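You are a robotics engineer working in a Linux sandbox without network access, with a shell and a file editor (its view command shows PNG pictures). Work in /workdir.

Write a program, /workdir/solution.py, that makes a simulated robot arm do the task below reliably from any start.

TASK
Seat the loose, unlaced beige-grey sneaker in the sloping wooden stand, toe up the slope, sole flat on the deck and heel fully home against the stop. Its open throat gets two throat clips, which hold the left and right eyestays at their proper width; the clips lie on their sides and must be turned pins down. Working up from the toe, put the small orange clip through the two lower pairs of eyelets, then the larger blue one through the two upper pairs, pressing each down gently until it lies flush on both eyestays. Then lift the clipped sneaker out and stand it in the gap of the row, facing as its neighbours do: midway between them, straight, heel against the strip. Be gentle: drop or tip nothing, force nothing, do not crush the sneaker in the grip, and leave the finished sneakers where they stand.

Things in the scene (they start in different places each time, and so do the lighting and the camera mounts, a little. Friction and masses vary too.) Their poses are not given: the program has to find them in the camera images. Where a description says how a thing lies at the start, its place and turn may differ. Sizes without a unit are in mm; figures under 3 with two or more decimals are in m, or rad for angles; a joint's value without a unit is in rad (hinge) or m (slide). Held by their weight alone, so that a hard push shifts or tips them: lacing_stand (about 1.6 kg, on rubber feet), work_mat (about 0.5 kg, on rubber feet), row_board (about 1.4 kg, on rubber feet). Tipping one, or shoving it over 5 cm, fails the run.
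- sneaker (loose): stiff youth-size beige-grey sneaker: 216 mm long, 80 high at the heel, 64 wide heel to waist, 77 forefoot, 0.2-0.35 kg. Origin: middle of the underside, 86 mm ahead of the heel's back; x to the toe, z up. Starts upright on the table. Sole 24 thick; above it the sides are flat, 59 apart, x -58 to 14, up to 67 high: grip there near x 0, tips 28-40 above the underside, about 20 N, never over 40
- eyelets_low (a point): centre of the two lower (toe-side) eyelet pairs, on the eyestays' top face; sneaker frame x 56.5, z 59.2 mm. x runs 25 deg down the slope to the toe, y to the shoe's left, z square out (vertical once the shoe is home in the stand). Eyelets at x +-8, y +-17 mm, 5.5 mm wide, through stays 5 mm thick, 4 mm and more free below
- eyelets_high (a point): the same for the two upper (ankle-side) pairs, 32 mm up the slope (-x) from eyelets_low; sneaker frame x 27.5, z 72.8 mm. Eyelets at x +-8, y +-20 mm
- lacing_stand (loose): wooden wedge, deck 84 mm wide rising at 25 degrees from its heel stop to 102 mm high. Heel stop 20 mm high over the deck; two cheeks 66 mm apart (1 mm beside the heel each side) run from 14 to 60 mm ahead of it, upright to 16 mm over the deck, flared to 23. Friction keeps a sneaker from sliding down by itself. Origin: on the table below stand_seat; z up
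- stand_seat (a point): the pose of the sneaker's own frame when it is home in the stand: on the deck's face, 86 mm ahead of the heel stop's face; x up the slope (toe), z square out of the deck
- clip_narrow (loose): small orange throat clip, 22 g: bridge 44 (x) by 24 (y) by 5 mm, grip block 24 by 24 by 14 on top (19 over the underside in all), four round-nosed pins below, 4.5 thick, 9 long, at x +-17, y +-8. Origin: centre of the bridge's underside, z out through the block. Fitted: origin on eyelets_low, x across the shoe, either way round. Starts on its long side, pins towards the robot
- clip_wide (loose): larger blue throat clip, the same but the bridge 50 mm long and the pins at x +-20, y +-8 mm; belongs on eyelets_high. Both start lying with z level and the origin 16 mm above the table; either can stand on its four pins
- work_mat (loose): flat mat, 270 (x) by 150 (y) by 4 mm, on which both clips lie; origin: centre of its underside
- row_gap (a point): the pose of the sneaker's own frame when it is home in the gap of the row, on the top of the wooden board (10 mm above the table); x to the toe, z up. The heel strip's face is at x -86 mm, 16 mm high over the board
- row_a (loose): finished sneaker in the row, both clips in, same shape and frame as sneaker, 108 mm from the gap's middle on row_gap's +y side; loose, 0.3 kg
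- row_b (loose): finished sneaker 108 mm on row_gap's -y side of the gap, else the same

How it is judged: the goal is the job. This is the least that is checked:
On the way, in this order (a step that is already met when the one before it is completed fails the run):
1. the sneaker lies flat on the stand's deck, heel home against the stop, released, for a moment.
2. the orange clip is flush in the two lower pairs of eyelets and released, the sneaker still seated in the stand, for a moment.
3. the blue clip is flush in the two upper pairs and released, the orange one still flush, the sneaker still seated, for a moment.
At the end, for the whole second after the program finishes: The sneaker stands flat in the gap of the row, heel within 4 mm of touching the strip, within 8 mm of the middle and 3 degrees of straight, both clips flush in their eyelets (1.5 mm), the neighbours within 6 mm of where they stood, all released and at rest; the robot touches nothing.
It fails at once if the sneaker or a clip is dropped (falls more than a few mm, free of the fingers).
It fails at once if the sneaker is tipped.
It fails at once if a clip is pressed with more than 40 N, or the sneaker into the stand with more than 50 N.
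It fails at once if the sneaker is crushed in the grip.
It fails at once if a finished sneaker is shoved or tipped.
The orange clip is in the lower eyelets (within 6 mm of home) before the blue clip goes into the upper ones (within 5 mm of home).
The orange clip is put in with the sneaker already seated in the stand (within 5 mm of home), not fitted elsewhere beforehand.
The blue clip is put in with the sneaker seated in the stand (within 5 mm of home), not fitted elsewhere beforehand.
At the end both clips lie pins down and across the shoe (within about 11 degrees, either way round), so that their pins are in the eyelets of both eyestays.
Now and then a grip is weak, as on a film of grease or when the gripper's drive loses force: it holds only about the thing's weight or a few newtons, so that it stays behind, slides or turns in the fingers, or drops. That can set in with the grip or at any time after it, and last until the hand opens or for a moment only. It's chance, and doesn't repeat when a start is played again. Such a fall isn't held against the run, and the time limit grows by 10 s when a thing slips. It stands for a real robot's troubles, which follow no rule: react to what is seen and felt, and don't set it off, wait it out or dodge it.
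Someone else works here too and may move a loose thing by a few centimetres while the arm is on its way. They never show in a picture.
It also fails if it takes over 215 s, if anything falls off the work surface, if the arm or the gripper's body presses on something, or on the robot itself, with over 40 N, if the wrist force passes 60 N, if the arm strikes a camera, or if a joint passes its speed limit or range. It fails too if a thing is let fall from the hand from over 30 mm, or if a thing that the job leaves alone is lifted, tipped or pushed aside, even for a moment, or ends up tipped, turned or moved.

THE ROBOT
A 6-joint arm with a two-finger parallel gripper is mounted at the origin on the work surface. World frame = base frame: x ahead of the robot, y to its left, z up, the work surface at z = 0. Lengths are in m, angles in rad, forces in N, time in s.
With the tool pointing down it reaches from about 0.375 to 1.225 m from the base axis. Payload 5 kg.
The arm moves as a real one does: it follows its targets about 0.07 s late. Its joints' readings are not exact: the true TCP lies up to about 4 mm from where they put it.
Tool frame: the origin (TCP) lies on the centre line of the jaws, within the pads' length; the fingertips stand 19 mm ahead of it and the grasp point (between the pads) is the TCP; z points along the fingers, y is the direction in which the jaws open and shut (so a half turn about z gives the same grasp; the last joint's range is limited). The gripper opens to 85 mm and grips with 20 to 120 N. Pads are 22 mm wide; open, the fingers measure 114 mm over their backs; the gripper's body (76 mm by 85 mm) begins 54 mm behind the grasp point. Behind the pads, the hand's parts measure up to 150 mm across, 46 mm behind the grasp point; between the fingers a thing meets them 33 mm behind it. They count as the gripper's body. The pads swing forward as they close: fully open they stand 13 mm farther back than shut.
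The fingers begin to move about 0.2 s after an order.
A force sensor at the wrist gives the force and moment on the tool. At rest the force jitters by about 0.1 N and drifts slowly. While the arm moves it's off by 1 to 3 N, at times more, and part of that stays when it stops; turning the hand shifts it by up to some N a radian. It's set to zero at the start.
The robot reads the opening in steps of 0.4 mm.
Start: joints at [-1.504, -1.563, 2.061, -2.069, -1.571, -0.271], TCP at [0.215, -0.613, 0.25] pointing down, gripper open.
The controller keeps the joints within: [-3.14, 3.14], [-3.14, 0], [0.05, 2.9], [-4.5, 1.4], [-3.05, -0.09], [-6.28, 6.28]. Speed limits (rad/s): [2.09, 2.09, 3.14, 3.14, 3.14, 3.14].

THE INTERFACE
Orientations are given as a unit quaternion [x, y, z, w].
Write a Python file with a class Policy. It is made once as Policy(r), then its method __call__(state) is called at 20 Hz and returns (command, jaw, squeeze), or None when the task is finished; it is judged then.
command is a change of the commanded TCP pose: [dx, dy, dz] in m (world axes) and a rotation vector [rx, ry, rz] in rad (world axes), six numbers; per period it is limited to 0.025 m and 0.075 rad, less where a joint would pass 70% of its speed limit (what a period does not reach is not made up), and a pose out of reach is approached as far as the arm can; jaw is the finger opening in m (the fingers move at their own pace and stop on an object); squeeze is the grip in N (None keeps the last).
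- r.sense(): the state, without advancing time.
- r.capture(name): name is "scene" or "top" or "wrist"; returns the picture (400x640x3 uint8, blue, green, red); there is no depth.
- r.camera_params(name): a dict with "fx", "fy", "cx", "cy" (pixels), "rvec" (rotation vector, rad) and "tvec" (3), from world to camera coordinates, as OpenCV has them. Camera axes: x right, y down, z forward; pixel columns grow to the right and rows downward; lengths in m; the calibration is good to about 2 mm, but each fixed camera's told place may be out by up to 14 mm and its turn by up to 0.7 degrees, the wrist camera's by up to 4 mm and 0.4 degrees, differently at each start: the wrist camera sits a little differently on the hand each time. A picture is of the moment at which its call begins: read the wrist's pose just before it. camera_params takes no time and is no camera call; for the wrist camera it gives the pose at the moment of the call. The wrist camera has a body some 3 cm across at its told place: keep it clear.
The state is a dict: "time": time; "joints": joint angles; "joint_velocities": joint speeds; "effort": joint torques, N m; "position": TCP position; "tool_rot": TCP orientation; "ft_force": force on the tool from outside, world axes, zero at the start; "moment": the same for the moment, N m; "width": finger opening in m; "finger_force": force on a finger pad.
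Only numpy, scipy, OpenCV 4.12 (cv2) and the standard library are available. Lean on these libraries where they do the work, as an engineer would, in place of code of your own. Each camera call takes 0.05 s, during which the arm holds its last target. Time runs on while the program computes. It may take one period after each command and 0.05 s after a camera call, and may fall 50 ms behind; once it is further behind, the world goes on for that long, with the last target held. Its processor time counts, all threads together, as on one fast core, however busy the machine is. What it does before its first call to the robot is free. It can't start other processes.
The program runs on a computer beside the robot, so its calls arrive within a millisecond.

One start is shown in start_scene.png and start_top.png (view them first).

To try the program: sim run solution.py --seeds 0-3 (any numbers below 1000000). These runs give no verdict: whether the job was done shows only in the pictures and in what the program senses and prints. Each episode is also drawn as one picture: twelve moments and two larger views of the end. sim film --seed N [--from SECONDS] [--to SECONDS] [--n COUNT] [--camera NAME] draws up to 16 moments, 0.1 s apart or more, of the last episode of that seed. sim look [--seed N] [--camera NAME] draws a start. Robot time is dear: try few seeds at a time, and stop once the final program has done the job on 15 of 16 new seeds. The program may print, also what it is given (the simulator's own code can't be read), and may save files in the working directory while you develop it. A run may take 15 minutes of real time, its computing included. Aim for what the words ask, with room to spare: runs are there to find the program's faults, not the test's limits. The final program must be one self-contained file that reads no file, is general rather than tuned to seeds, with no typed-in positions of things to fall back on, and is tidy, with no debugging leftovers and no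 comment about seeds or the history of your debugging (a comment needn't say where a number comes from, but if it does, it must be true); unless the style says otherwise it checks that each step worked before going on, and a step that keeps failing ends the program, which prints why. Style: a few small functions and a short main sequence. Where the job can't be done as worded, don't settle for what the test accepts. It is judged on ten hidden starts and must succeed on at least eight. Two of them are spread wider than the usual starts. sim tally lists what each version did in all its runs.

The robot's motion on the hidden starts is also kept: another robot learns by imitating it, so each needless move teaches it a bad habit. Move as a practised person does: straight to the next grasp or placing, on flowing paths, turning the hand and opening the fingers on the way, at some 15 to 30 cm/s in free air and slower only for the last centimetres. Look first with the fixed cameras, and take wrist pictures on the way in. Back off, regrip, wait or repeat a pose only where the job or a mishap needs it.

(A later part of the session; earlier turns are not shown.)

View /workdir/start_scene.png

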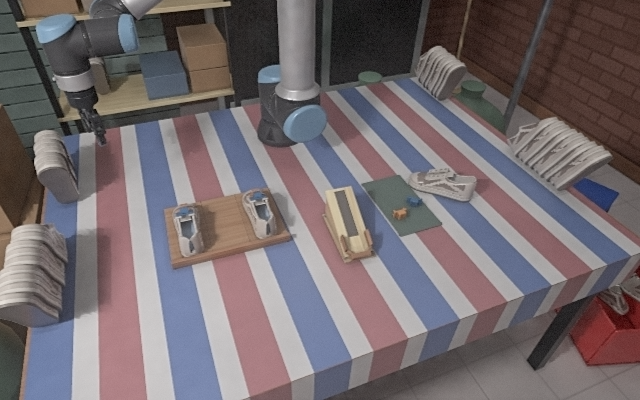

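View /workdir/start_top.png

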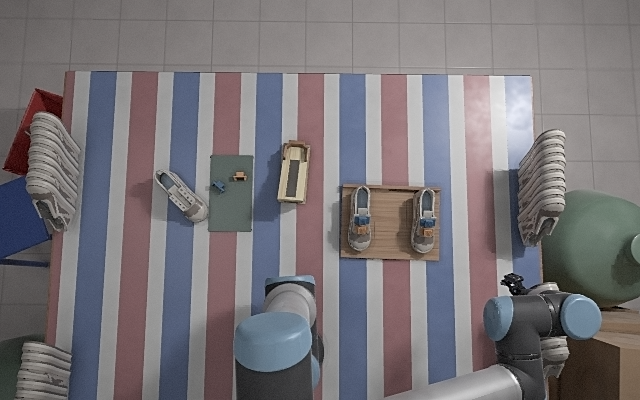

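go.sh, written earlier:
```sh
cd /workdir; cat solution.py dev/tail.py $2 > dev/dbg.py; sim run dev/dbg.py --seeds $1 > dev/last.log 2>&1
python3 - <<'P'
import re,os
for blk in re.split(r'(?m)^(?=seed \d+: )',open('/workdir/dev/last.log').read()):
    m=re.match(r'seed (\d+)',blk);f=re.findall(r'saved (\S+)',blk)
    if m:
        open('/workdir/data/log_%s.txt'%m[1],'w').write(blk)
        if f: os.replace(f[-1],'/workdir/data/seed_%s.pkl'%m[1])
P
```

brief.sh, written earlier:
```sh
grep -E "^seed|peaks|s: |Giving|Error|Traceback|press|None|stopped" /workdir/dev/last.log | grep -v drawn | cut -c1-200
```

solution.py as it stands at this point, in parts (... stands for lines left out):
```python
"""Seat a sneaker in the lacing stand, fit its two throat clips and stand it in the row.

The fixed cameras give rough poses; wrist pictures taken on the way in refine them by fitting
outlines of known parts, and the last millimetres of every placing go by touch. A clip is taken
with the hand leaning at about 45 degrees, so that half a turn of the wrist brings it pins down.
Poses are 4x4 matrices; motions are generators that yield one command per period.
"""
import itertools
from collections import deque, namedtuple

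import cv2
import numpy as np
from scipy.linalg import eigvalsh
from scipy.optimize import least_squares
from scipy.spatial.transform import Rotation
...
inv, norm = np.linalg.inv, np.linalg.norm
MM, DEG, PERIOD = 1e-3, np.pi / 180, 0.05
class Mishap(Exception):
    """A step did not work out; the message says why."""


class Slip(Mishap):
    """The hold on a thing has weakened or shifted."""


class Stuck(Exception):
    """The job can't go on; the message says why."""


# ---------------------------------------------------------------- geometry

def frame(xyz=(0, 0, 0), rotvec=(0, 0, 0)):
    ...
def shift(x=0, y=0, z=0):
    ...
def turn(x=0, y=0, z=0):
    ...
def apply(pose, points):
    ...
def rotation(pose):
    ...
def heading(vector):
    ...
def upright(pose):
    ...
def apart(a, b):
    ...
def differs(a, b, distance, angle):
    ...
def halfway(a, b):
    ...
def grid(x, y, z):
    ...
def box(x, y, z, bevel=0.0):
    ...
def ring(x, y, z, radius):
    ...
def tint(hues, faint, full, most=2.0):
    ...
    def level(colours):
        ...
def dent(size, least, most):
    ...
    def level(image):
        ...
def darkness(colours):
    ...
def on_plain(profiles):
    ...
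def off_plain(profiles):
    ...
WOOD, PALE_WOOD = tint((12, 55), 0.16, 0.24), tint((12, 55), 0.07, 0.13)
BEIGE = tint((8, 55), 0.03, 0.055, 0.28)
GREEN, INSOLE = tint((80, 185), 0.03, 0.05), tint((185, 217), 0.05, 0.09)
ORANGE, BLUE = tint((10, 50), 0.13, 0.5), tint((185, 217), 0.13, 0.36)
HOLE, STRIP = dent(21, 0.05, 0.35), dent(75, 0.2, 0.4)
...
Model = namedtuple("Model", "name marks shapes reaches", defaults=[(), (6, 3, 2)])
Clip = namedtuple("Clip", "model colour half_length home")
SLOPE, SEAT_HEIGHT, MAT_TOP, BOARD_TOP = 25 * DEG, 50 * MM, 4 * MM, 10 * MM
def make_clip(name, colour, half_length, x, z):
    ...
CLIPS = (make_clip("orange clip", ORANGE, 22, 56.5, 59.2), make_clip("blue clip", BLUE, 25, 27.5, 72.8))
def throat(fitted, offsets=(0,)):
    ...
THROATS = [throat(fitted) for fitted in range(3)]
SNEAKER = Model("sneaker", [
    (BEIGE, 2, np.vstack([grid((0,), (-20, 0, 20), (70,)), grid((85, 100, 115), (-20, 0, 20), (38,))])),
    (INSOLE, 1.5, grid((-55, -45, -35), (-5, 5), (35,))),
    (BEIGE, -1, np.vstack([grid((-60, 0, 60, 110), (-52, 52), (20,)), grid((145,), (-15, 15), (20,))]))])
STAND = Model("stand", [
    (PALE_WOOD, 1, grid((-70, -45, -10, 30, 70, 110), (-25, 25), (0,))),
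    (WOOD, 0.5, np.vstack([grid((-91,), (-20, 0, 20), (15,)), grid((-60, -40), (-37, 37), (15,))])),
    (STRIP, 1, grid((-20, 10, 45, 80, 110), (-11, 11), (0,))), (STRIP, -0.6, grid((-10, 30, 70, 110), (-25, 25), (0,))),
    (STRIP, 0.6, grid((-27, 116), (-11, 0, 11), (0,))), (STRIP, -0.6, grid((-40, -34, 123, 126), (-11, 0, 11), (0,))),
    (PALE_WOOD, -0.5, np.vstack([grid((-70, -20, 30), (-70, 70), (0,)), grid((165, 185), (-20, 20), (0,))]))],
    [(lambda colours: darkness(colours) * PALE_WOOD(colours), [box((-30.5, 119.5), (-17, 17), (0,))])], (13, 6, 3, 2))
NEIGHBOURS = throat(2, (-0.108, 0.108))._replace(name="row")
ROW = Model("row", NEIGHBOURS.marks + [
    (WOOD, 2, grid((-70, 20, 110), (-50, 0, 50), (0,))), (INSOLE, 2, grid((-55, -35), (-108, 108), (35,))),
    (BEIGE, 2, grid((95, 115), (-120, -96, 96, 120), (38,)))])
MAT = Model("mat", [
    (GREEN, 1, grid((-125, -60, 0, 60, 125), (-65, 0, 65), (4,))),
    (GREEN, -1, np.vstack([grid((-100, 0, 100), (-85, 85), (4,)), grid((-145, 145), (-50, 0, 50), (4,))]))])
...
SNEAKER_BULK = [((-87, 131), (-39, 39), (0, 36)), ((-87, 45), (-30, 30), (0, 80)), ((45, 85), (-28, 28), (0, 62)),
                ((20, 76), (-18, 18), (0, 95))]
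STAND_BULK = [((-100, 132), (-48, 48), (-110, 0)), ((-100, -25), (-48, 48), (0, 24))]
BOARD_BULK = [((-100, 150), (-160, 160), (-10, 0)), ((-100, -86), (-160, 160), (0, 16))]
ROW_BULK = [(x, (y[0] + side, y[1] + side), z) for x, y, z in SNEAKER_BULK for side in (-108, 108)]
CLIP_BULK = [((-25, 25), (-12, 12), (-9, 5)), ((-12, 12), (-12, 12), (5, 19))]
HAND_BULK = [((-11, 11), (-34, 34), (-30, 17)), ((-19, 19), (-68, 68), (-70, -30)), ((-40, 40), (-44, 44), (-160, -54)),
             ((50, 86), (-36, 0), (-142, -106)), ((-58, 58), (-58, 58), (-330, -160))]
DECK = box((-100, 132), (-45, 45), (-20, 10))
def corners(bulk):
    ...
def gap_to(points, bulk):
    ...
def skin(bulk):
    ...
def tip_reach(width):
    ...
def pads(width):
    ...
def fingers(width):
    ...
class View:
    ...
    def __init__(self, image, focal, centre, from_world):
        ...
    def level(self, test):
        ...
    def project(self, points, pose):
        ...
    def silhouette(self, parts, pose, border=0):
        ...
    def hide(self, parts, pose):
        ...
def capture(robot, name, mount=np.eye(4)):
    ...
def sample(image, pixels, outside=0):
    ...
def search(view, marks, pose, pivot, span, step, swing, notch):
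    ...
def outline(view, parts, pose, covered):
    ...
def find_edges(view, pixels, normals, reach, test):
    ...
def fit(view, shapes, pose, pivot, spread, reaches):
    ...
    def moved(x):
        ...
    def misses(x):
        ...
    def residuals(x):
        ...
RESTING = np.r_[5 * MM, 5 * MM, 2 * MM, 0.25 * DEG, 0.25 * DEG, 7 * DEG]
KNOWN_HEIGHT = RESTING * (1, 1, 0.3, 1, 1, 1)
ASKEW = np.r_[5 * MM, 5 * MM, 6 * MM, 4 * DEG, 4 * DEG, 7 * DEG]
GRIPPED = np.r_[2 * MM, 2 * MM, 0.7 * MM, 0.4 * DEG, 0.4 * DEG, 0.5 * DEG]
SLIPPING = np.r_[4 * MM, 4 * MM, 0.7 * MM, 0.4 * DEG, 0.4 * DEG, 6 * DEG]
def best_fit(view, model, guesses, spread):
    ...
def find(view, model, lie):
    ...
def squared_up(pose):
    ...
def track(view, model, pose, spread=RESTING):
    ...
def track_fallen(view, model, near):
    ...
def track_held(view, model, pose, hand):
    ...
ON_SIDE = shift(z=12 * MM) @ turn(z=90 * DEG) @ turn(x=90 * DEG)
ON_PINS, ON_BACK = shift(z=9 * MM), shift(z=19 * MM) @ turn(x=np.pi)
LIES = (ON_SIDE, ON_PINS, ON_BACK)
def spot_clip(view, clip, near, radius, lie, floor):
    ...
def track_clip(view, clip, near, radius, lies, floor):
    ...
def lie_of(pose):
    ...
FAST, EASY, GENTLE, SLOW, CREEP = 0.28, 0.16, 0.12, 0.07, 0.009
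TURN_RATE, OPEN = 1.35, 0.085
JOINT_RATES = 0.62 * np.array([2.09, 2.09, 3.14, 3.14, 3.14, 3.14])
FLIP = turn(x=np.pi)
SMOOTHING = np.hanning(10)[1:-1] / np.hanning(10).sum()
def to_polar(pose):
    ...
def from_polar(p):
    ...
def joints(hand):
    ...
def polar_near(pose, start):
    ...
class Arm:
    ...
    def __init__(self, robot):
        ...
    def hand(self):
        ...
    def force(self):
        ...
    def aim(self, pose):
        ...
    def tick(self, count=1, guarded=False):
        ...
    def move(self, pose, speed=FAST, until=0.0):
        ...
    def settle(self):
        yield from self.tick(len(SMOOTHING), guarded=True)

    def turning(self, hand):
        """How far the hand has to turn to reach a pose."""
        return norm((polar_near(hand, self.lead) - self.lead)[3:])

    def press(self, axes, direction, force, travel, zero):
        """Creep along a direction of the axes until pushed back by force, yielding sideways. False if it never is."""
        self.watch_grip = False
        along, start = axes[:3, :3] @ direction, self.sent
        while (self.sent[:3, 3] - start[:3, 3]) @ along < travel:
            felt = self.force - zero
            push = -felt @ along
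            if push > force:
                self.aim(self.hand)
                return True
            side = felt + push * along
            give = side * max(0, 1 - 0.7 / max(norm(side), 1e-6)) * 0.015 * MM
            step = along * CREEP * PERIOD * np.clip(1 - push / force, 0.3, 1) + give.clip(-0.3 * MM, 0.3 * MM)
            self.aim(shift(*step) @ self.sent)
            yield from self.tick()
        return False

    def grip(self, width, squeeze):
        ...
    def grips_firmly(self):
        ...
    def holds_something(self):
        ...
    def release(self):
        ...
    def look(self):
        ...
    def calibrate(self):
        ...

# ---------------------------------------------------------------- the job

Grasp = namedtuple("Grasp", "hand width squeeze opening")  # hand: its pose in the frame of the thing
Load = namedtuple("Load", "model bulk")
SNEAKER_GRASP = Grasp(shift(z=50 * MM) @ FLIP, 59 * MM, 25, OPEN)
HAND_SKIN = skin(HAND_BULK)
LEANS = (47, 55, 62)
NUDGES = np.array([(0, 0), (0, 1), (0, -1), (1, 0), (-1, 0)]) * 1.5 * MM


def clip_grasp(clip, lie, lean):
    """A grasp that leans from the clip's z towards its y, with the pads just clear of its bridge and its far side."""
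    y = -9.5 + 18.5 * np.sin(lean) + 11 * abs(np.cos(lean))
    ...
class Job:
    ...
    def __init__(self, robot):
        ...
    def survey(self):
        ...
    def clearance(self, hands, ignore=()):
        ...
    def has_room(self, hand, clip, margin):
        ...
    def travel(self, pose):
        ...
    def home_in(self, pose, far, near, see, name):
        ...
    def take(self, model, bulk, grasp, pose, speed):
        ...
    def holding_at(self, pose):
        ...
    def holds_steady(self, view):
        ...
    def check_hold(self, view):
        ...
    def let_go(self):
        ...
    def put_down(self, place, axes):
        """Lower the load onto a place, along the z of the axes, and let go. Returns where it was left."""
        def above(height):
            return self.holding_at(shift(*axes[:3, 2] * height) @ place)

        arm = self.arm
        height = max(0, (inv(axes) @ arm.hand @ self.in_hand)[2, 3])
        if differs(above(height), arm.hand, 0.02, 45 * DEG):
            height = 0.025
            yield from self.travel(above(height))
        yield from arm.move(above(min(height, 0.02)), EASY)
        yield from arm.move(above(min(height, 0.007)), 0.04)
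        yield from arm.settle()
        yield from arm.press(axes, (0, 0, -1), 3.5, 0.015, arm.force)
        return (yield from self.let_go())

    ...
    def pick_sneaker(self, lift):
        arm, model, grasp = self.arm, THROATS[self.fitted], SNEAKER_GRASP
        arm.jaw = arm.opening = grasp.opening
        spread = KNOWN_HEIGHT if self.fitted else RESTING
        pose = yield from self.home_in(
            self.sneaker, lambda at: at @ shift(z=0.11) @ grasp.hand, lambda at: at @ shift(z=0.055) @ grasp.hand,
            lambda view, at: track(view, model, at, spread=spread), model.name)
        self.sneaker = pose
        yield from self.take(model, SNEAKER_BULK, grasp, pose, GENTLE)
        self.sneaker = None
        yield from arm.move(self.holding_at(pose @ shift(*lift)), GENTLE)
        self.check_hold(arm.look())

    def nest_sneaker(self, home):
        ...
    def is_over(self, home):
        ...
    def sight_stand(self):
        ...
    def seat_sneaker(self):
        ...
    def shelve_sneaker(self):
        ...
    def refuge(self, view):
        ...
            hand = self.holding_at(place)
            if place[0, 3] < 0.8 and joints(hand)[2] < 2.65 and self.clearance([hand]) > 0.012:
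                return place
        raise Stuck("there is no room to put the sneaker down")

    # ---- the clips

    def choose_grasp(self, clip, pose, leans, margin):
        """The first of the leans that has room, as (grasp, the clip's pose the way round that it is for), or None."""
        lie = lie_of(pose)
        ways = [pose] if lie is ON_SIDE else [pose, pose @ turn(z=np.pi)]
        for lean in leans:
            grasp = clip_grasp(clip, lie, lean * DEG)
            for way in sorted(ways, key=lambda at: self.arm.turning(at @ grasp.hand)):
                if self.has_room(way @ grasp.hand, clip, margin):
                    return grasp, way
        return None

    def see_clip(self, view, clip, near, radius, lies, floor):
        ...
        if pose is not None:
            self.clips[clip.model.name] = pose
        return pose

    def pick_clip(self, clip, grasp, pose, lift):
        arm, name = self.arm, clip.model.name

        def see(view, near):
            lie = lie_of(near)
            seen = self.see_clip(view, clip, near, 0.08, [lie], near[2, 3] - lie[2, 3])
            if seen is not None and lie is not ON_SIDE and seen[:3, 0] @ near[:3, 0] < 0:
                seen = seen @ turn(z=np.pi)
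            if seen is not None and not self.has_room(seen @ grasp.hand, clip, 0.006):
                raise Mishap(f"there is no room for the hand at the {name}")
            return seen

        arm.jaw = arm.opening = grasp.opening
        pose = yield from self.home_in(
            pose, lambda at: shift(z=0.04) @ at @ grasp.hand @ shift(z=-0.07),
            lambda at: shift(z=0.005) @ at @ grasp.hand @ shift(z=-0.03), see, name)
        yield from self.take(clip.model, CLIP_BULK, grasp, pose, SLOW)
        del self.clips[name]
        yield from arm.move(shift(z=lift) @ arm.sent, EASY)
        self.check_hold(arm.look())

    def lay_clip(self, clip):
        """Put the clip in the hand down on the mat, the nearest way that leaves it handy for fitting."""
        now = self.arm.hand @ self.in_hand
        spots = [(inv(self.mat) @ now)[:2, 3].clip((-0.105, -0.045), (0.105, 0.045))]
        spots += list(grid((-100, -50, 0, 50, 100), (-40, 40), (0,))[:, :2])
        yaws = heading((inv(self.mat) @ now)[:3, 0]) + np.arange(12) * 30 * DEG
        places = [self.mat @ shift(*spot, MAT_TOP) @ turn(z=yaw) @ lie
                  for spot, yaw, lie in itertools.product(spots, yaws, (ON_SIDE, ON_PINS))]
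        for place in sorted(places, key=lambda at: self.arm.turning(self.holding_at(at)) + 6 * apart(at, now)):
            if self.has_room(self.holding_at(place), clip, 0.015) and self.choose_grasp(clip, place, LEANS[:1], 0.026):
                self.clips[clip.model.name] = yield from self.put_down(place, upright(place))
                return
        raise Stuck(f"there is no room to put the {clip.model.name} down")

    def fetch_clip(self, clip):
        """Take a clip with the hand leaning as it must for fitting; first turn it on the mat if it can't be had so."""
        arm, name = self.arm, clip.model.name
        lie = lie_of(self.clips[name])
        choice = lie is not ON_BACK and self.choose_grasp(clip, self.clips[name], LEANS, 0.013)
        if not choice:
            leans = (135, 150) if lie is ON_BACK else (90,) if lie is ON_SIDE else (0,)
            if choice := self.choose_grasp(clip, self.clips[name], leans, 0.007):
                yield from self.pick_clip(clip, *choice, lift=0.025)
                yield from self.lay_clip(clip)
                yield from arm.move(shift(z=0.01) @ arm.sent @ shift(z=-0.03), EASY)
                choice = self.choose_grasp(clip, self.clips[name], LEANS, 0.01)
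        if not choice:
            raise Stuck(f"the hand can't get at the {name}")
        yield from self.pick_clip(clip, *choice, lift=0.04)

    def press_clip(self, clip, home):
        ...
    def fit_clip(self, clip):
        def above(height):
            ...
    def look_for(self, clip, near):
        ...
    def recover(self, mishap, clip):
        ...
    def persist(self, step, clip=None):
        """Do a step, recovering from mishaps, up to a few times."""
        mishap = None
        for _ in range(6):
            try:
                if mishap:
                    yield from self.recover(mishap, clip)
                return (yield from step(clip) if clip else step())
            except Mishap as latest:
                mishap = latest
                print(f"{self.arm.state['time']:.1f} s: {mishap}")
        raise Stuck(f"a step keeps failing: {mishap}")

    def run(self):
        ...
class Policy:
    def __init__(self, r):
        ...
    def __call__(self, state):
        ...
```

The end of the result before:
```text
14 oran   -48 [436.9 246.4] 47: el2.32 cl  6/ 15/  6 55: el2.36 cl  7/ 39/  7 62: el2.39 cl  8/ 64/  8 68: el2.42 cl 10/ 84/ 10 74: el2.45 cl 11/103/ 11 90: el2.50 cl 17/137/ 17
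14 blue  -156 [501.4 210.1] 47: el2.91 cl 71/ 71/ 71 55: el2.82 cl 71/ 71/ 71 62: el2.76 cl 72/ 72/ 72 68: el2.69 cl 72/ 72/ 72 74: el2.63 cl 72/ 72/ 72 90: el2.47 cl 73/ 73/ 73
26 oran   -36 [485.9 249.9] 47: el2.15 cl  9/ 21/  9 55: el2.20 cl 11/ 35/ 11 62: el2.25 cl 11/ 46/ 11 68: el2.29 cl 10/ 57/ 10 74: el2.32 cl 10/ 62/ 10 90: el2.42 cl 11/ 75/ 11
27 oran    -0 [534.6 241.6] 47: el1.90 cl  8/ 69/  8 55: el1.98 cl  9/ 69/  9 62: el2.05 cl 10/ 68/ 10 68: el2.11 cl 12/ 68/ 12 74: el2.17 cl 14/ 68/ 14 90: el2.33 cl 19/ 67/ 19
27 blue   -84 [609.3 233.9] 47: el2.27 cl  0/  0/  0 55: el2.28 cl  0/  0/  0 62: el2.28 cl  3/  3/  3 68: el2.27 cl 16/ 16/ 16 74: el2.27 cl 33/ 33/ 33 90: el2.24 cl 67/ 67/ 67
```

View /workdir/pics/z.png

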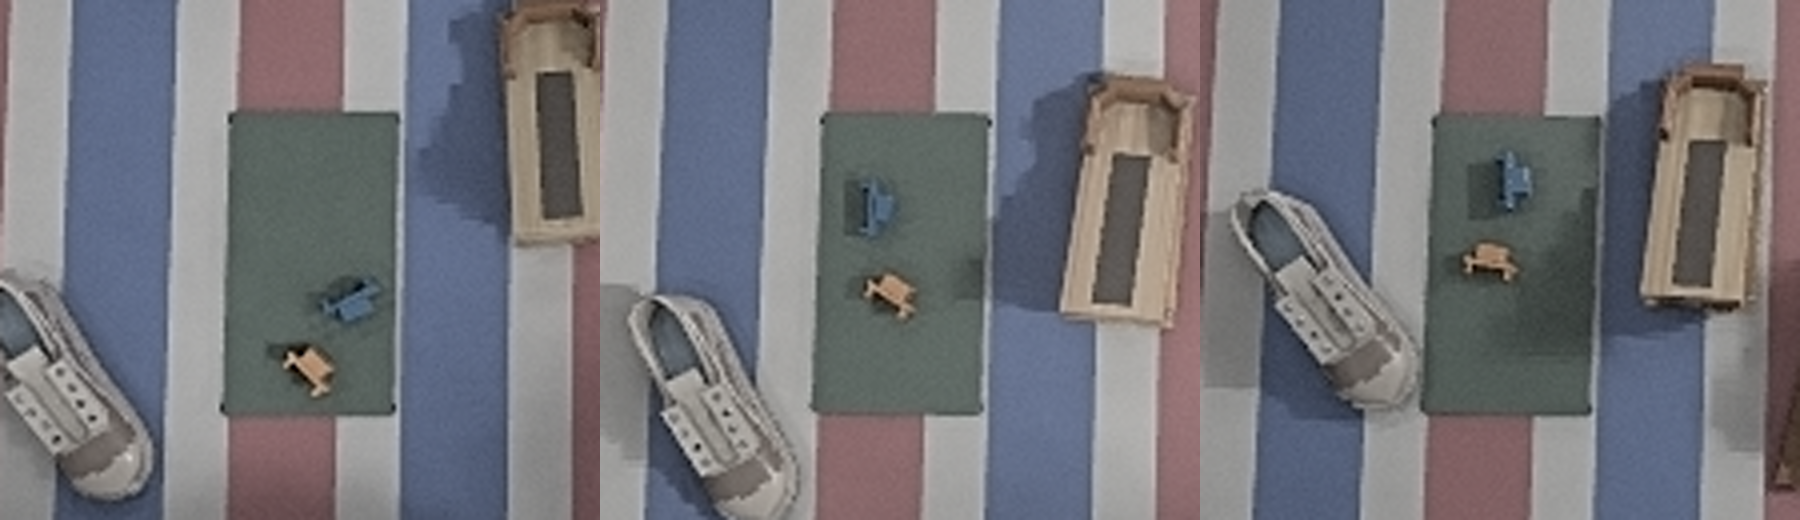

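```bash
cd /workdir && python3 - <<'E'
s=open('solution.py').read()
def rep(a,b,n=1):
    global s
    assert s.count(a)==n,(a,s.count(a))
    s=s.replace(a,b)
rep("LEANS = (47, 55, 62)","LEANS = (47, 55, 62, 68)")
rep('''    def choose_grasp(self, clip, pose, leans, margin):
        """The first of the leans that has room, as (grasp, the clip's pose the way round that it is for), or None."""''',
'''    def choose_grasp(self, clip, pose, leans, margins=(0.015, 0.009)):
        """The first of the leans that has room, as (grasp, the clip's pose the way round that it is for), or None."""''')
rep("        for lean in leans:\n","        for margin, lean in itertools.product(margins, leans):\n")
rep("LEANS[:1], 0.026)","LEANS[:1], (0.026,))")
rep("self.clips[name], LEANS, 0.013)","self.clips[name], LEANS)")
rep("self.clips[name], LEANS, 0.01)","self.clips[name], LEANS)")
rep("self.clips[name], leans, 0.007)","self.clips[name], leans, (0.005,))")
a=s.index("        def see(view, near):");b=s.index("        arm.jaw = arm.opening = grasp.opening\n        pose = yield from self.home_in(\n            pose,")
s=s[:a]+'''        def see(view, near):
            lie = lie_of(near)
            seen = self.see_clip(view, clip, near, 0.08, [lie], near[2, 3] - lie[2, 3])
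            if seen is None:
                return None
            for other in self.clips.keys() - {name}:  # the top camera has put both clips off by the same amount
                self.clips[other] = shift(*(seen - near)[:2, 3]) @ self.clips[other]
            if lie is not ON_SIDE and seen[:3, 0] @ near[:3, 0] < 0:
                seen = seen @ turn(z=np.pi)
            if not self.has_room(seen @ grasp.hand, clip, 0.004):
                raise Mishap(f"there is no room for the hand at the {name}")
            return seen

'''+s[b:]
rep("force, travel, zero):","force, travel, zero, speed=CREEP):")
rep("along * CREEP * PERIOD","along * speed * PERIOD")
rep("3.5, 0.015, arm.force)","3.5, 0.015, arm.force, 0.7 * CREEP)")
rep("A clip is taken\nwith the hand leaning at about 45 degrees, so that","A clip is taken\nwith the hand leaning about halfway between up and level, so that")
open('solution.py','w').write(s)
E
head -8 solution.py; bash dev/go.sh 14,26,27,32; bash dev/brief.sh; grep -h "grip w2" data/log_{14,26,27}.txt | cut -c1-140
```

```text
"""Seat a sneaker in the lacing stand, fit its two throat clips and stand it in the row.

The fixed cameras give rough poses; wrist pictures taken on the way in refine them by fitting
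outlines of known parts, and the last millimetres of every placing go by touch. A clip is taken
with the hand leaning about halfway between up and level, so that half a turn of the wrist brings it pins down.
Poses are 4x4 matrices; motions are generators that yield one command per period.
"""
import itertools
seed 14: ran (51.71 s, 0.91 s of it while the program computed)
  peaks (forces smoothed over 0.04 s; joint_speed as a share of its limit): {'wrist_N': 9.36, 'joint_speed': 0.6}
    9.7 s: the sneaker has slipped in the fingers
    12.17  press (0, 0, -1) True moved [-0.2  0.  -2.5] F [ 2.2 -0.5  7.6] lag [-0.   0.  -0.2]
    19.46  press (0, 0, -1) True moved [-0.2  0.1 -3.5] F [ 1.9 -0.1  6.7] lag [ 0.2 -0.1 -0.6]
    20.21  press (-1, 0, 0) True moved [-4.1  0.  -0. ] F [ 6.7 -0.   3.7] lag [-0.5  0.   0.1]
    30.46  press (0, 0, -1) True moved [  0.    0.  -11.1] F [ 0.1 -0.   7.8] lag [ 0.   0.  -0.6]
    38.71  press (0, 0, -1) True moved [  0.  -0. -11.] F [0.2 0.1 9. ] lag [ 0.   0.  -0.5]
    48.36  press (0, 0, -1) True moved [-0.1  0.1 -3.7] F [ 1.5 -2.4 11.2] lag [-0.1  0.1 -0.4]
    49.11  press (-1, 0, 0) True moved [-4.3 -0.1 -0.1] F [5.9 0.2 1. ] lag [-0.8  0.2  0.2]
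seed 26: ran (42.31 s, 0.66 s of it while the program computed)
  peaks (forces smoothed over 0.04 s; joint_speed as a share of its limit): {'wrist_N': 13.02, 'joint_speed': 0.44}
    11.31  press (0, 0, -1) True moved [-0.2  0.  -2.4] F [ 1.7 -0.6  6.2] lag [ 0.2  0.  -0.5]
    12.11  press (-1, 0, 0) True moved [-4.7 -0.1  0. ] F [ 5.4 -0.6  3.2] lag [-0.6  0.1  0.1]
    21.36  press (0, 0, -1) True moved [ 0.   0.1 -9.7] F [-0.   1.1 10.8] lag [-0.  -0.1 -0.7]
    29.76  press (0, 0, -1) True moved [ -0.   -0.1 -10.2] F [ 0.1 -1.7 10.5] lag [ 0.   0.1 -0.5]
    39.06  press (0, 0, -1) True moved [-0.2  0.1 -2.7] F [ 2.9 -1.9 14.3] lag [-0.   0.  -0.5]
    39.71  press (-1, 0, 0) True moved [-3.4 -0.1 -0.1] F [5.2 0.1 1.5] lag [-0.9  0.2  0.3]
seed 27: ran (46.88 s, 0.72 s of it while the program computed)
  peaks (forces smoothed over 0.04 s; joint_speed as a share of its limit): {'wrist_N': 13.71, 'joint_speed': 0.45}; upsets: ['sneaker was moved 32 mm at 4.6 s']
    11.54  press (0, 0, -1) True moved [-0.2  0.  -2.4] F [ 2.2 -0.6  6.3] lag [ 0.3 -0.2 -0.6]
    12.29  press (-1, 0, 0) True moved [-4.3 -0.2 -0.1] F [ 6.3 -0.9  3.1] lag [-0.6 -0.   0.1]
    16.1 s: the grip has given way
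    17.79  see orange clip v12 s0.86 q0.00 None 3ms
    25.48  press (0, 0, -1) True moved [  0.   -0.  -11.3] F [-0.2  0.2 10.8] lag [-0.   0.  -0.6]
    34.42  press (0, 0, -1) True moved [ -0.  -0. -11.] F [-0.5 -0.4  7. ] lag [-0.   0.  -0.6]
    43.52  press (0, 0, -1) True moved [-0.3  0.1 -4.3] F [ 3.3 -1.6 17.3] lag [ 0.1 -0.  -0.5]
    44.27  press (-1, 0, 0) True moved [-4.5 -0.1 -0.1] F [ 4.9 -0.1  1.1] lag [-0.9  0.1  0.2]
seed 32: ran (51.55 s, 0.75 s of it while the program computed)
  peaks (forces smoothed over 0.04 s; joint_speed as a share of its limit): {'wrist_N': 12.49, 'joint_speed': 0.58}
    11.47  press (0, 0, -1) True moved [-0.2  0.1 -3.9] F [ 2.1 -0.7  6.5] lag [ 0.2 -0.1 -0.5]
    12.32  press (-1, 0, 0) True moved [-4.4 -0.  -0. ] F [ 7.4 -0.3  4. ] lag [-0.4  0.   0.1]
    14.2 s: there is no room for the hand at the orange clip
    15.67  see orange clip v10 s1.00 q0.00 None 7ms
    21.05  press (0, 0, -1) True moved [ 0.   0.  -7.7] F [-0.7 -0.   4.1] lag [ 0.   0.  -0.4]
    29.10  press (0, 0, -1) True moved [ 0.   0.  -9.8] F [-0.1 -0.   5.8] lag [-0.   0.  -0.6]
    39.15  press (0, 0, -1) True moved [ -0.   -0.2 -10.5] F [-0.3 -2.4  9.6] lag [ 0.   0.1 -0.7]
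    48.15  press (0, 0, -1) True moved [-0.1  0.1 -2.8] F [ 1.7 -0.3  7.3] lag [-0.1  0.  -0.4]
    48.95  press (-1, 0, 0) True moved [-4.7 -0.1 -0.1] F [6.8 0.2 4.4] lag [-0.8  0.1  0.2]
    24.41  grip w22.5 f40.5 off [-0.   0.1 -0.1] [-0. -0. -0.] F [-1.5 -0.8  5.3] q [-0.  -1.4  2.4 -2.3 -1.3  3.8]
    34.51  grip w22.5 f40.3 off [ 0.1  0.  -0.1] [-0.  0. -0.] F [-3.  -1.1  6.5] q [-0.1 -1.4  2.7 -3.2 -1.4 -0.6]
    15.86  grip w22.5 f39.3 off [-0.   0.  -0.1] [-0. -0. -0.] F [-1.  -1.   3.6] q [-0.  -1.2  2.2 -1.9 -1.3  3.6]
    25.51  grip w22.5 f39.7 off [ 0.   0.1 -0.1] [-0. -0. -0.] F [-2.2 -1.4  4.6] q [-0.2 -1.3  2.4 -2.5 -1.  -1.8]
    15.94  grip w22.5 f40.0 off [-0.   0.  -0.1] [-0. -0. -0.] F [-1.9 -0.4  3.5] q [ 0.1 -1.2  2.  -1.8 -1.4  3.3]
    20.07  grip w22.5 f40.5 off [-0.   0.  -0.1] [-0. -0. -0.] F [-2.1 -0.6  3.4] q [ 0.1 -1.2  2.1 -2.1 -1.5  3.4]
    29.88  grip w22.9 f40.4 off [ 0.   0.1 -0.1] [-0.  0. -0.] F [-3.3 -0.1  4.3] q [-0.1 -1.3  2.3 -2.5 -1.2 -1.7]
```

```bash
cd /workdir; sed -n '/12.32/,/29.10/p' data/log_32.txt | cut -c1-140; sed -n '1,/12.17/p' data/log_14.txt | cut -c1-140;  sed -n '/20.21/,/38.71/p' data/log_14.txt | cut -c1-140; sim film --seed 14 --from 23 --to 39 --n 16 --camera scene | tail -1
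```

```text
    12.32  press (-1, 0, 0) True moved [-4.4 -0.  -0. ] F [ 7.4 -0.3  4. ] lag [-0.4  0.   0.1]
    13.17  track sneaker v8 s1.00 q0.79 [ 0.5 -0.4 -0.5] [-0.   0.4  0.2] z51.4 58ms
    14.17  see orange clip v9 s1.00 q0.70 [-19.4   0.4 -13.2] [  0.  -11.6   0. ] z16.4 47ms
    14.2 s: there is no room for the hand at the orange clip
    15.67  see orange clip v10 s1.00 q0.00 None 7ms
    15.67  see orange clip v10 s1.00 q0.69 [ 16.  -21.2 132.2] [-81.4 -93.   67.4] z16.0 134ms
    16.25  see orange clip v11 s1.00 q0.82 [-0.4 -0.6 -0.5] [0.1 0.1 0. ] z15.4 47ms
    16.95  see orange clip v12 s1.00 q0.91 [ 1.2 -1.   0.4] [-0.1 -0.1 -0. ] z14.4 43ms
    18.20  grip w23.3 f39.5 off [-0.1 -0.  -0.1] [ 0. -0. -0.] F [-1.8  0.5  3.4] q [ 0.1 -1.3  2.3 -2.6 -1.6  3. ]
    18.40  held orange clip v13 s1.00 q0.93 [ 0.2  1.7 -0.2] [ 0.1 -0.   0.1] 7ms
    21.05  press (0, 0, -1) True moved [ 0.   0.  -7.7] F [-0.7 -0.   4.1] lag [ 0.   0.  -0.4]
    22.25  see orange clip v14 s1.00 q0.78 [-0.5  1.4 -0.5] [ 0.  -0.6 -0. ] z16.6 47ms
    22.90  see orange clip v15 s1.00 q0.67 [-0.  -0.   0.8] [-0.1  0.4  0.1] z16.6 47ms
    24.10  grip w22.5 f39.0 off [-0.  -0.  -0.1] [ 0. -0.  0.] F [0.5 1.1 3.4] q [ 0.1 -1.2  2.1 -1.7 -1.6  3.1]
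    24.35  held orange clip v16 s1.00 q0.76 [ 0.1 -0.4 -0.5] [-0.  -0.1 -0. ] 8ms
    26.70  held orange clip v17 s1.00 q0.95 [ 0.1  0.5 -0.1] [-0.1 -0.2 -0.2] 7ms
    26.70  track sneaker v17 s0.88 q0.78 [-1.1  0.8 -1.5] [ 0.5 -0.2  0.4] z49.5 47ms
    27.10  held orange clip v18 s0.88 q0.95 [ 0.   0.2 -0.1] [ 0.1 -0.1 -0.1] 6ms
    27.10  track sneaker v18 s1.00 q0.75 [ 0.1  0.2 -1. ] [-0.2  0.1 -0.6] z48.7 55ms
    29.10  press (0, 0, -1) True moved [ 0.   0.  -9.8] F [-0.1 -0.   5.8] lag [-0.   0.  -0.6]
seed 14: ran (51.71 s, 0.91 s of it while the program computed)
  peaks (forces smoothed over 0.04 s; joint_speed as a share of its limit): {'wrist_N': 9.36, 'joint_speed': 0.6}
  printed:
    5.62  track sneaker v2 s1.00 q0.90 [ 6.3 12.7  0.1] [ 0.1 -0.  -7.5] z0.1 57ms
    6.17  track sneaker v3 s1.00 q0.91 [0.1 0.  0.1] [0.  0.1 0.1] z0.1 18ms
    7.42  grip w58.8 f29.2 off [-0.1  0.  -0.1] [-0. -0. -0.] F [-0.   0.5  1.6] q [ 0.5 -1.3  2.3 -2.5 -1.6  3.1]
    7.92  held sneaker v4 s1.00 q0.93 [-1.1  0.6 -0.8] [ 0.6  1.1 -0.2] 14ms
    9.67  held sneaker v5 s1.00 q0.82 [-3.5  0.3 -3.8] [ 0.2  3.9 -0.1] 46ms
    9.7 s: the sneaker has slipped in the fingers
    10.12  held sneaker v6 s1.00 q0.81 [-0. -0. -0.] [-0.  0. -0.] 11ms
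    12.17  press (0, 0, -1) True moved [-0.2  0.  -2.5] F [ 2.2 -0.5  7.6] lag [-0.   0.  -0.2]
    20.21  press (-1, 0, 0) True moved [-4.1  0.  -0. ] F [ 6.7 -0.   3.7] lag [-0.5  0.   0.1]
    21.06  track sneaker v14 s0.70 q0.90 [ 0.5 -0.4 -2.1] [0.2 0.1 0.3] z49.8 15ms
    22.46  see orange clip v15 s0.70 q0.78 [-8.7  0.5  6.8] [0.  4.1 0. ] z16.5 49ms
    23.16  see orange clip v16 s0.70 q0.96 [ 0.1 -0.4  0. ] [ 0.   0.3 -0.1] z16.0 50ms
    24.41  grip w22.5 f40.5 off [-0.   0.1 -0.1] [-0. -0. -0.] F [-1.5 -0.8  5.3] q [-0.  -1.4  2.4 -2.3 -1.3  3.8]
    24.71  held orange clip v17 s0.70 q0.86 [-0.   0.2 -0. ] [ 0.7  0.  -0.2] 7ms
    27.96  held orange clip v18 s0.70 q0.80 [ 0.2  1.1 -0.2] [ 0.1 -0.4  0.1] 8ms
    27.96  track sneaker v18 s0.70 q0.90 [-0.8  0.6  0.4] [ 0.   0.2 -0.2] z49.7 15ms
    28.31  held orange clip v19 s0.70 q0.82 [-0.1  0.2 -0.2] [ 0.1 -0.1  0.2] 7ms
    28.31  track sneaker v19 s0.70 q0.90 [-0.3 -0.1  0.2] [-0.   0.2 -0. ] z49.8 16ms
    30.46  press (0, 0, -1) True moved [  0.    0.  -11.1] F [ 0.1 -0.   7.8] lag [ 0.   0.  -0.6]
    30.46  held orange clip v20 s0.70 q0.74 [-0.1  0.   0.1] [ 0.3  0.2 -0.1] 8ms
    32.56  see blue clip v21 s0.70 q0.90 [ 0.   0.1 -2.3] [-0.1  4.2  0.1] z16.1 53ms
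    33.26  see blue clip v22 s0.70 q0.64 [-0.1 -0.3 -0.2] [ 0.2  0.5 -0.1] z15.8 51ms
    34.51  grip w22.5 f40.3 off [ 0.1  0.  -0.1] [-0.  0. -0.] F [-3.  -1.1  6.5] q [-0.1 -1.4  2.7 -3.2 -1.4 -0.6]
    34.76  held blue clip v23 s0.70 q0.85 [ 0.3 -0.  -0.1] [ 0.2  0.  -0.1] 7ms
    36.21  held blue clip v24 s0.08 q0.55 [-0.2  0.6 -0.2] [ 0.5  0.2 -0.1] 48ms
    36.21  track sneaker v24 s0.08 q0.90 [ 0.8 -0.3 -0.2] [-0.2 -0.5 -0.1] z50.0 14ms
    36.56  held blue clip v25 s0.08 q0.81 [-0.3  1.  -0. ] [ 0.5  0.4 -0.1] 7ms
    36.56  track sneaker v25 s0.08 q0.88 [-0.   0.1 -0.1] [0.2 0.1 0.1] z49.9 7ms
    38.71  press (0, 0, -1) True moved [  0.  -0. -11.] F [0.2 0.1 9. ] lag [ 0.   0.  -0.5]
picture: /workdir/pics/part_0_14.png
```

View /workdir/pics/part_0_14.png

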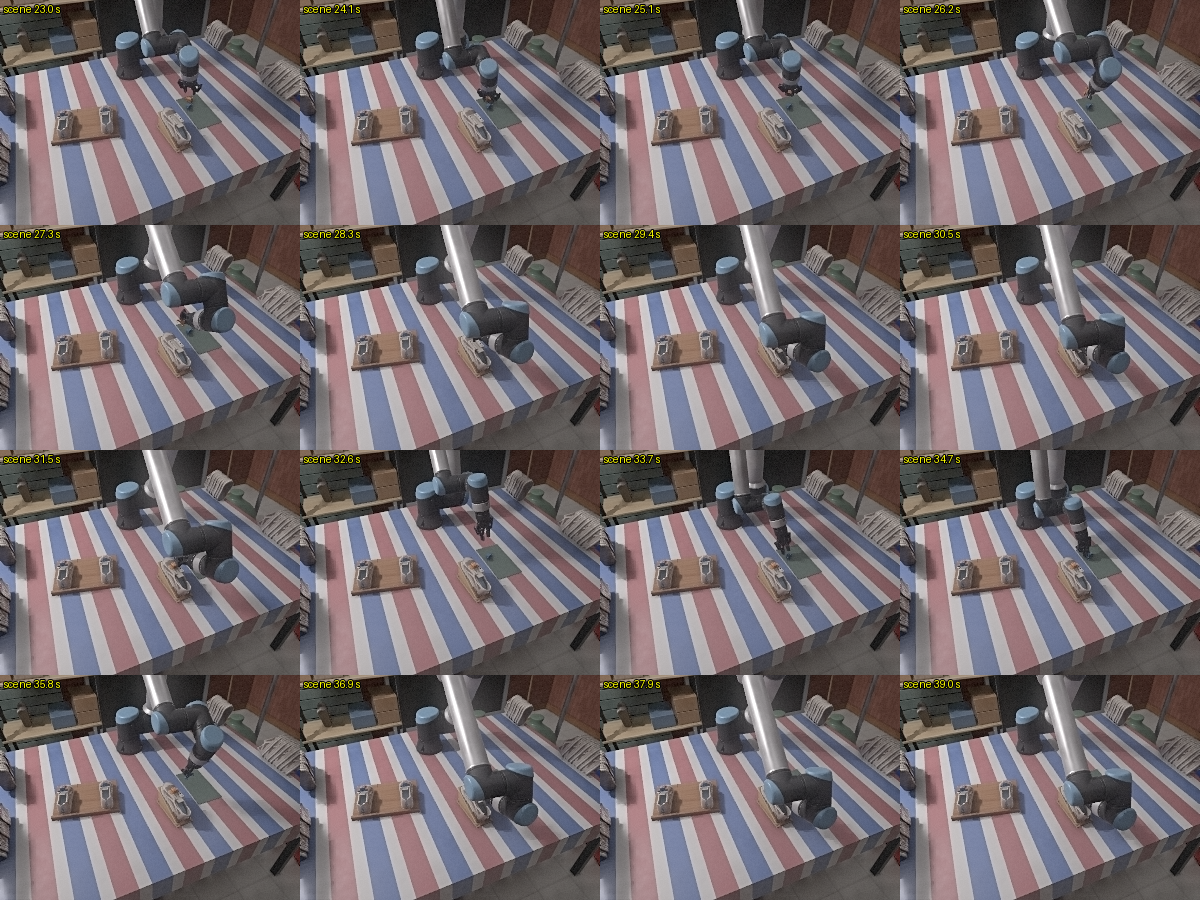

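```bash
cd /workdir && python3 - <<'E'
s=open('solution.py').read()
def rep(a,b,n=1):
    global s
    assert s.count(a)==n,(a,s.count(a))
    s=s.replace(a,b)
rep('''class Stuck(Exception):''','''class NoRoom(Mishap):
    """A closer look shows that the chosen grasp won't do."""


class Stuck(Exception):''')
rep('raise Mishap(f"there is no room for the hand','raise NoRoom(f"there is no room for the hand')
rep("                if mishap:\n","                if mishap and not isinstance(mishap, NoRoom):\n")
a=s.index("The fixed cameras give");b=s.index("Poses are 4x4")
s=s[:a]+'''The top camera gives rough poses; wrist pictures taken on the way in refine them by fitting
outlines of known parts, and the last millimetres of every placing go by touch. A clip is taken
with the hand leaning, so that half a turn of the wrist brings it from its side to pins down.
'''+s[b:]
open('solution.py','w').write(s)
E
python3 -m pyflakes solution.py; awk 'length>120' solution.py; sed -n 1,260p solution.py | sed -n '130,255p'; sim run solution.py --seeds 100-107
```

```text
            if self.has_room(self.holding_at(place), clip, 0.015) and self.choose_grasp(clip, place, LEANS[:1], (0.026,)):

def off_plain(profiles):
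    """The same for a patch within a plain face: high until the face is reached."""
    return -on_plain(profiles[:, ::-1])[:, ::-1]


WOOD, PALE_WOOD = tint((12, 55), 0.16, 0.24), tint((12, 55), 0.07, 0.13)
BEIGE = tint((8, 55), 0.03, 0.055, 0.28)
GREEN, INSOLE = tint((80, 185), 0.03, 0.05), tint((185, 217), 0.05, 0.09)
ORANGE, BLUE = tint((10, 50), 0.13, 0.5), tint((185, 217), 0.13, 0.36)
HOLE, STRIP = dent(21, 0.05, 0.35), dent(75, 0.2, 0.4)

# ---------------------------------------------------------------- the things

# marks: (colour test, weight, points) for a rough search; shapes: (colour test, convex parts) for an exact fit,
# where parts without a test only cover the others; reaches: how many pixels off each round of the fit looks for edges
Model = namedtuple("Model", "name marks shapes reaches", defaults=[(), (6, 3, 2)])
Clip = namedtuple("Clip", "model colour half_length home")

SLOPE, SEAT_HEIGHT, MAT_TOP, BOARD_TOP = 25 * DEG, 50 * MM, 4 * MM, 10 * MM


def make_clip(name, colour, half_length, x, z):
    ends = (5 - half_length, half_length - 5)
    bridge = box((-half_length, half_length), (-12, 12), (0, 5), 1.15)
    block = box((-12, 12), (-12, 12), (3, 19), 1.15)
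    pins = [np.vstack([ring(a, b, *level) for level in ((0, 2.25), (-6.8, 2.25), (-8.2, 1.7), (-9, 0.5))])
            for a in ends for b in (-8, 8)]
    inside = np.vstack([grid((2 - half_length, half_length - 2), (-10, 0, 10), (2.5,)),
                        grid((-10, 10), (-10, 10), (2.5, 17)), grid(ends, (-8, 8), (-7,))])
    model = Model(name, [(colour, 1, inside)], [(colour, [bridge, block] + pins)], (9, 5, 3, 2))
    return Clip(model, colour, half_length, frame((x * MM, 0, z * MM), (0, SLOPE, 0)) @ turn(z=90 * DEG))


CLIPS = (make_clip("orange clip", ORANGE, 22, 56.5, 59.2), make_clip("blue clip", BLUE, 25, 27.5, 72.8))


def throat(fitted, offsets=(0,)):
    """The throats of sneakers standing side by side, with so many clips fitted."""
    marks, rims, clips = [], [], []
    for (index, clip), y in itertools.product(enumerate(CLIPS), offsets):
        home, ends = shift(y=y) @ clip.home, (5 - clip.half_length, clip.half_length - 5)
        if index < fitted:
            tops = np.vstack([grid((-9, 9), (-9, 9), (19,)), grid((ends[0] - 2, ends[1] + 2), (-9, 9), (5,))])
            marks.append((clip.colour, 1, apply(home, tops)))
            clips.append((clip.colour, [apply(home, part) for part in clip.model.shapes[0][1][:2]]))
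        else:
            between = apply(home, grid(ends, (-14, 0, 14), (0,)))
            marks += [(HOLE, 1, apply(home, grid(ends, (-8, 8), (0,)))), (HOLE, -1, between), (BEIGE, 0.3, between)]
            rims += [apply(home, ring(a, b, 0, 4.1)) for a in ends for b in (-8, 8)]
    stays = [apply(CLIPS[0].home, box((side * 10.5, side * 27), (-17, 49), (0,))) for side in (-1, 1)]
    covers = [(None, parts) for _, parts in clips]
    return Model("sneaker", marks, [(off_plain, rims), (on_plain, stays)] + covers if rims else clips)


THROATS = [throat(fitted) for fitted in range(3)]
SNEAKER = Model("sneaker", [
    (BEIGE, 2, np.vstack([grid((0,), (-20, 0, 20), (70,)), grid((85, 100, 115), (-20, 0, 20), (38,))])),
    (INSOLE, 1.5, grid((-55, -45, -35), (-5, 5), (35,))),
    (BEIGE, -1, np.vstack([grid((-60, 0, 60, 110), (-52, 52), (20,)), grid((145,), (-15, 15), (20,))]))])
STAND = Model("stand", [
    (PALE_WOOD, 1, grid((-70, -45, -10, 30, 70, 110), (-25, 25), (0,))),
    (WOOD, 0.5, np.vstack([grid((-91,), (-20, 0, 20), (15,)), grid((-60, -40), (-37, 37), (15,))])),
    (STRIP, 1, grid((-20, 10, 45, 80, 110), (-11, 11), (0,))), (STRIP, -0.6, grid((-10, 30, 70, 110), (-25, 25), (0,))),
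    (STRIP, 0.6, grid((-27, 116), (-11, 0, 11), (0,))), (STRIP, -0.6, grid((-40, -34, 123, 126), (-11, 0, 11), (0,))),
    (PALE_WOOD, -0.5, np.vstack([grid((-70, -20, 30), (-70, 70), (0,)), grid((165, 185), (-20, 20), (0,))]))],
    [(lambda colours: darkness(colours) * PALE_WOOD(colours), [box((-30.5, 119.5), (-17, 17), (0,))])], (13, 6, 3, 2))
NEIGHBOURS = throat(2, (-0.108, 0.108))._replace(name="row")
ROW = Model("row", NEIGHBOURS.marks + [
    (WOOD, 2, grid((-70, 20, 110), (-50, 0, 50), (0,))), (INSOLE, 2, grid((-55, -35), (-108, 108), (35,))),
    (BEIGE, 2, grid((95, 115), (-120, -96, 96, 120), (38,)))])
MAT = Model("mat", [
    (GREEN, 1, grid((-125, -60, 0, 60, 125), (-65, 0, 65), (4,))),
    (GREEN, -1, np.vstack([grid((-100, 0, 100), (-85, 85), (4,)), grid((-145, 145), (-50, 0, 50), (4,))]))])

# Boxes (x, y and z extents in mm) that hold each thing
SNEAKER_BULK = [((-87, 131), (-39, 39), (0, 36)), ((-87, 45), (-30, 30), (0, 80)), ((45, 85), (-28, 28), (0, 62)),
                ((20, 76), (-18, 18), (0, 95))]
STAND_BULK = [((-100, 132), (-48, 48), (-110, 0)), ((-100, -25), (-48, 48), (0, 24))]
BOARD_BULK = [((-100, 150), (-160, 160), (-10, 0)), ((-100, -86), (-160, 160), (0, 16))]
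ROW_BULK = [(x, (y[0] + side, y[1] + side), z) for x, y, z in SNEAKER_BULK for side in (-108, 108)]
CLIP_BULK = [((-25, 25), (-12, 12), (-9, 5)), ((-12, 12), (-12, 12), (5, 19))]
HAND_BULK = [((-11, 11), (-34, 34), (-30, 17)), ((-19, 19), (-68, 68), (-70, -30)), ((-40, 40), (-44, 44), (-160, -54)),
             ((50, 86), (-36, 0), (-142, -106)), ((-58, 58), (-58, 58), (-330, -160))]

DECK = box((-100, 132), (-45, 45), (-20, 10))


def corners(bulk):
    return [grid(*extents) for extents in bulk]


def gap_to(points, bulk):
    return min(norm(points - points.clip(low, high), axis=1).min() for low, high in np.transpose(bulk, (0, 2, 1)) * MM)


def skin(bulk):
    """Points spread through boxes."""
    return np.vstack([grid(*(np.linspace(a, b, 2 + (b - a) // 35) for a, b in extents)) for extents in bulk])


def tip_reach(width):
    """How far the fingertips stand ahead of the TCP at this opening, in mm."""
    return np.interp(width / MM, (0, 24, 45, 60, 72, 85), (18.7, 18.4, 16.3, 13.4, 10, 5))


def pads(width):
    tip, half = tip_reach(width), width / MM / 2
    angles = np.arange(4) * 30 * DEG
    profile = [(side * (7 + 4 * np.cos(a)), tip - 4 + 4 * np.sin(a)) for side in (-1, 1) for a in angles]
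    profile += [(-11, tip - 37), (11, tip - 37)]
    return [np.array([(x, side * y, z) for x, z in profile for y in (half, half + 6.5)]) * MM for side in (-1, 1)]


def fingers(width):
    tip, half = tip_reach(width), width / MM / 2
    backs = [box((-8, 8), (side * half, side * (half + 14)), (tip - 40, tip - 2)) for side in (-1, 1)]
    links = [np.vstack([grid((-14, 14), (side * (half + 1), side * (half + 20)), (tip - 37,)),
                        grid((-14, 14), (side * (half + 1), side * 70), (tip - 70,))]) for side in (-1, 1)]
    return pads(width) + backs + links


# ---------------------------------------------------------------- seeing

class View:
    """A picture, the camera that took it, and a mask of what to ignore in it."""
seed 100: ran (44.9 s, 0.7 s of it while the program computed)
  peaks (forces smoothed over 0.04 s; joint_speed as a share of its limit): {'wrist_N': 12.28, 'joint_speed': 0.5}
  printed:
    38.5 s: the sneaker has slipped in the fingers
seed 101: ran (51.45 s, 0.9 s of it while the program computed)
  peaks (forces smoothed over 0.04 s; joint_speed as a share of its limit): {'wrist_N': 18.29, 'joint_speed': 0.46}
  printed:
    7.3 s: the grip has given way
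seed 102: ran (51.23 s, 0.78 s of it while the program computed)
  peaks (forces smoothed over 0.04 s; joint_speed as a share of its limit): {'wrist_N': 11.76, 'joint_speed': 0.61}; upsets: ['sneaker was moved 26 mm at 4.8 s']
  printed:
    16.5 s: the grip has given way
seed 103: ran (43.25 s, 0.65 s of it while the program computed)
  peaks (forces smoothed over 0.04 s; joint_speed as a share of its limit): {'wrist_N': 13.97, 'joint_speed': 0.54}; upsets: ['sneaker was moved 18 mm at 4.7 s']
seed 104: ran (42.78 s, 0.63 s of it while the program computed)
  peaks (forces smoothed over 0.04 s; joint_speed as a share of its limit): {'wrist_N': 13.99, 'joint_speed': 0.55}
  printed:
    36.3 s: the sneaker has slipped in the fingers
seed 105: ran (50.79 s, 0.74 s of it while the program computed)
  peaks (forces smoothed over 0.04 s; joint_speed as a share of its limit): {'wrist_N': 13.56, 'joint_speed': 0.51}; upsets: ['sneaker was moved 29 mm at 5.3 s']
  printed:
    35.3 s: the grip has given way
seed 106: ran (51.45 s, 0.85 s of it while the program computed)
  peaks (forces smoothed over 0.04 s; joint_speed as a share of its limit): {'wrist_N': 12.92, 'joint_speed': 0.46}
  printed:
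    7.2 s: the grip has given way
seed 107: ran (42.29 s, 0.64 s of it while the program computed)
  peaks (forces smoothed over 0.04 s; joint_speed as a share of its limit): {'wrist_N': 15.28, 'joint_speed': 0.62}
  printed:
    23.5 s: there is no room for the hand at the blue clip
seed 100 drawn, picture: /workdir/pics/film_77_100.png
seed 101 drawn, picture: /workdir/pics/film_77_101.png
seed 102 drawn, picture: /workdir/pics/film_77_102.png
seed 103 drawn, picture: /workdir/pics/film_77_103.png
seed 104 drawn, picture: /workdir/pics/film_77_104.png
seed 105 drawn, picture: /workdir/pics/film_77_105.png
seed 106 drawn, picture: /workdir/pics/film_77_106.png
seed 107 drawn, picture: /workdir/pics/film_77_107.png
8 run
```

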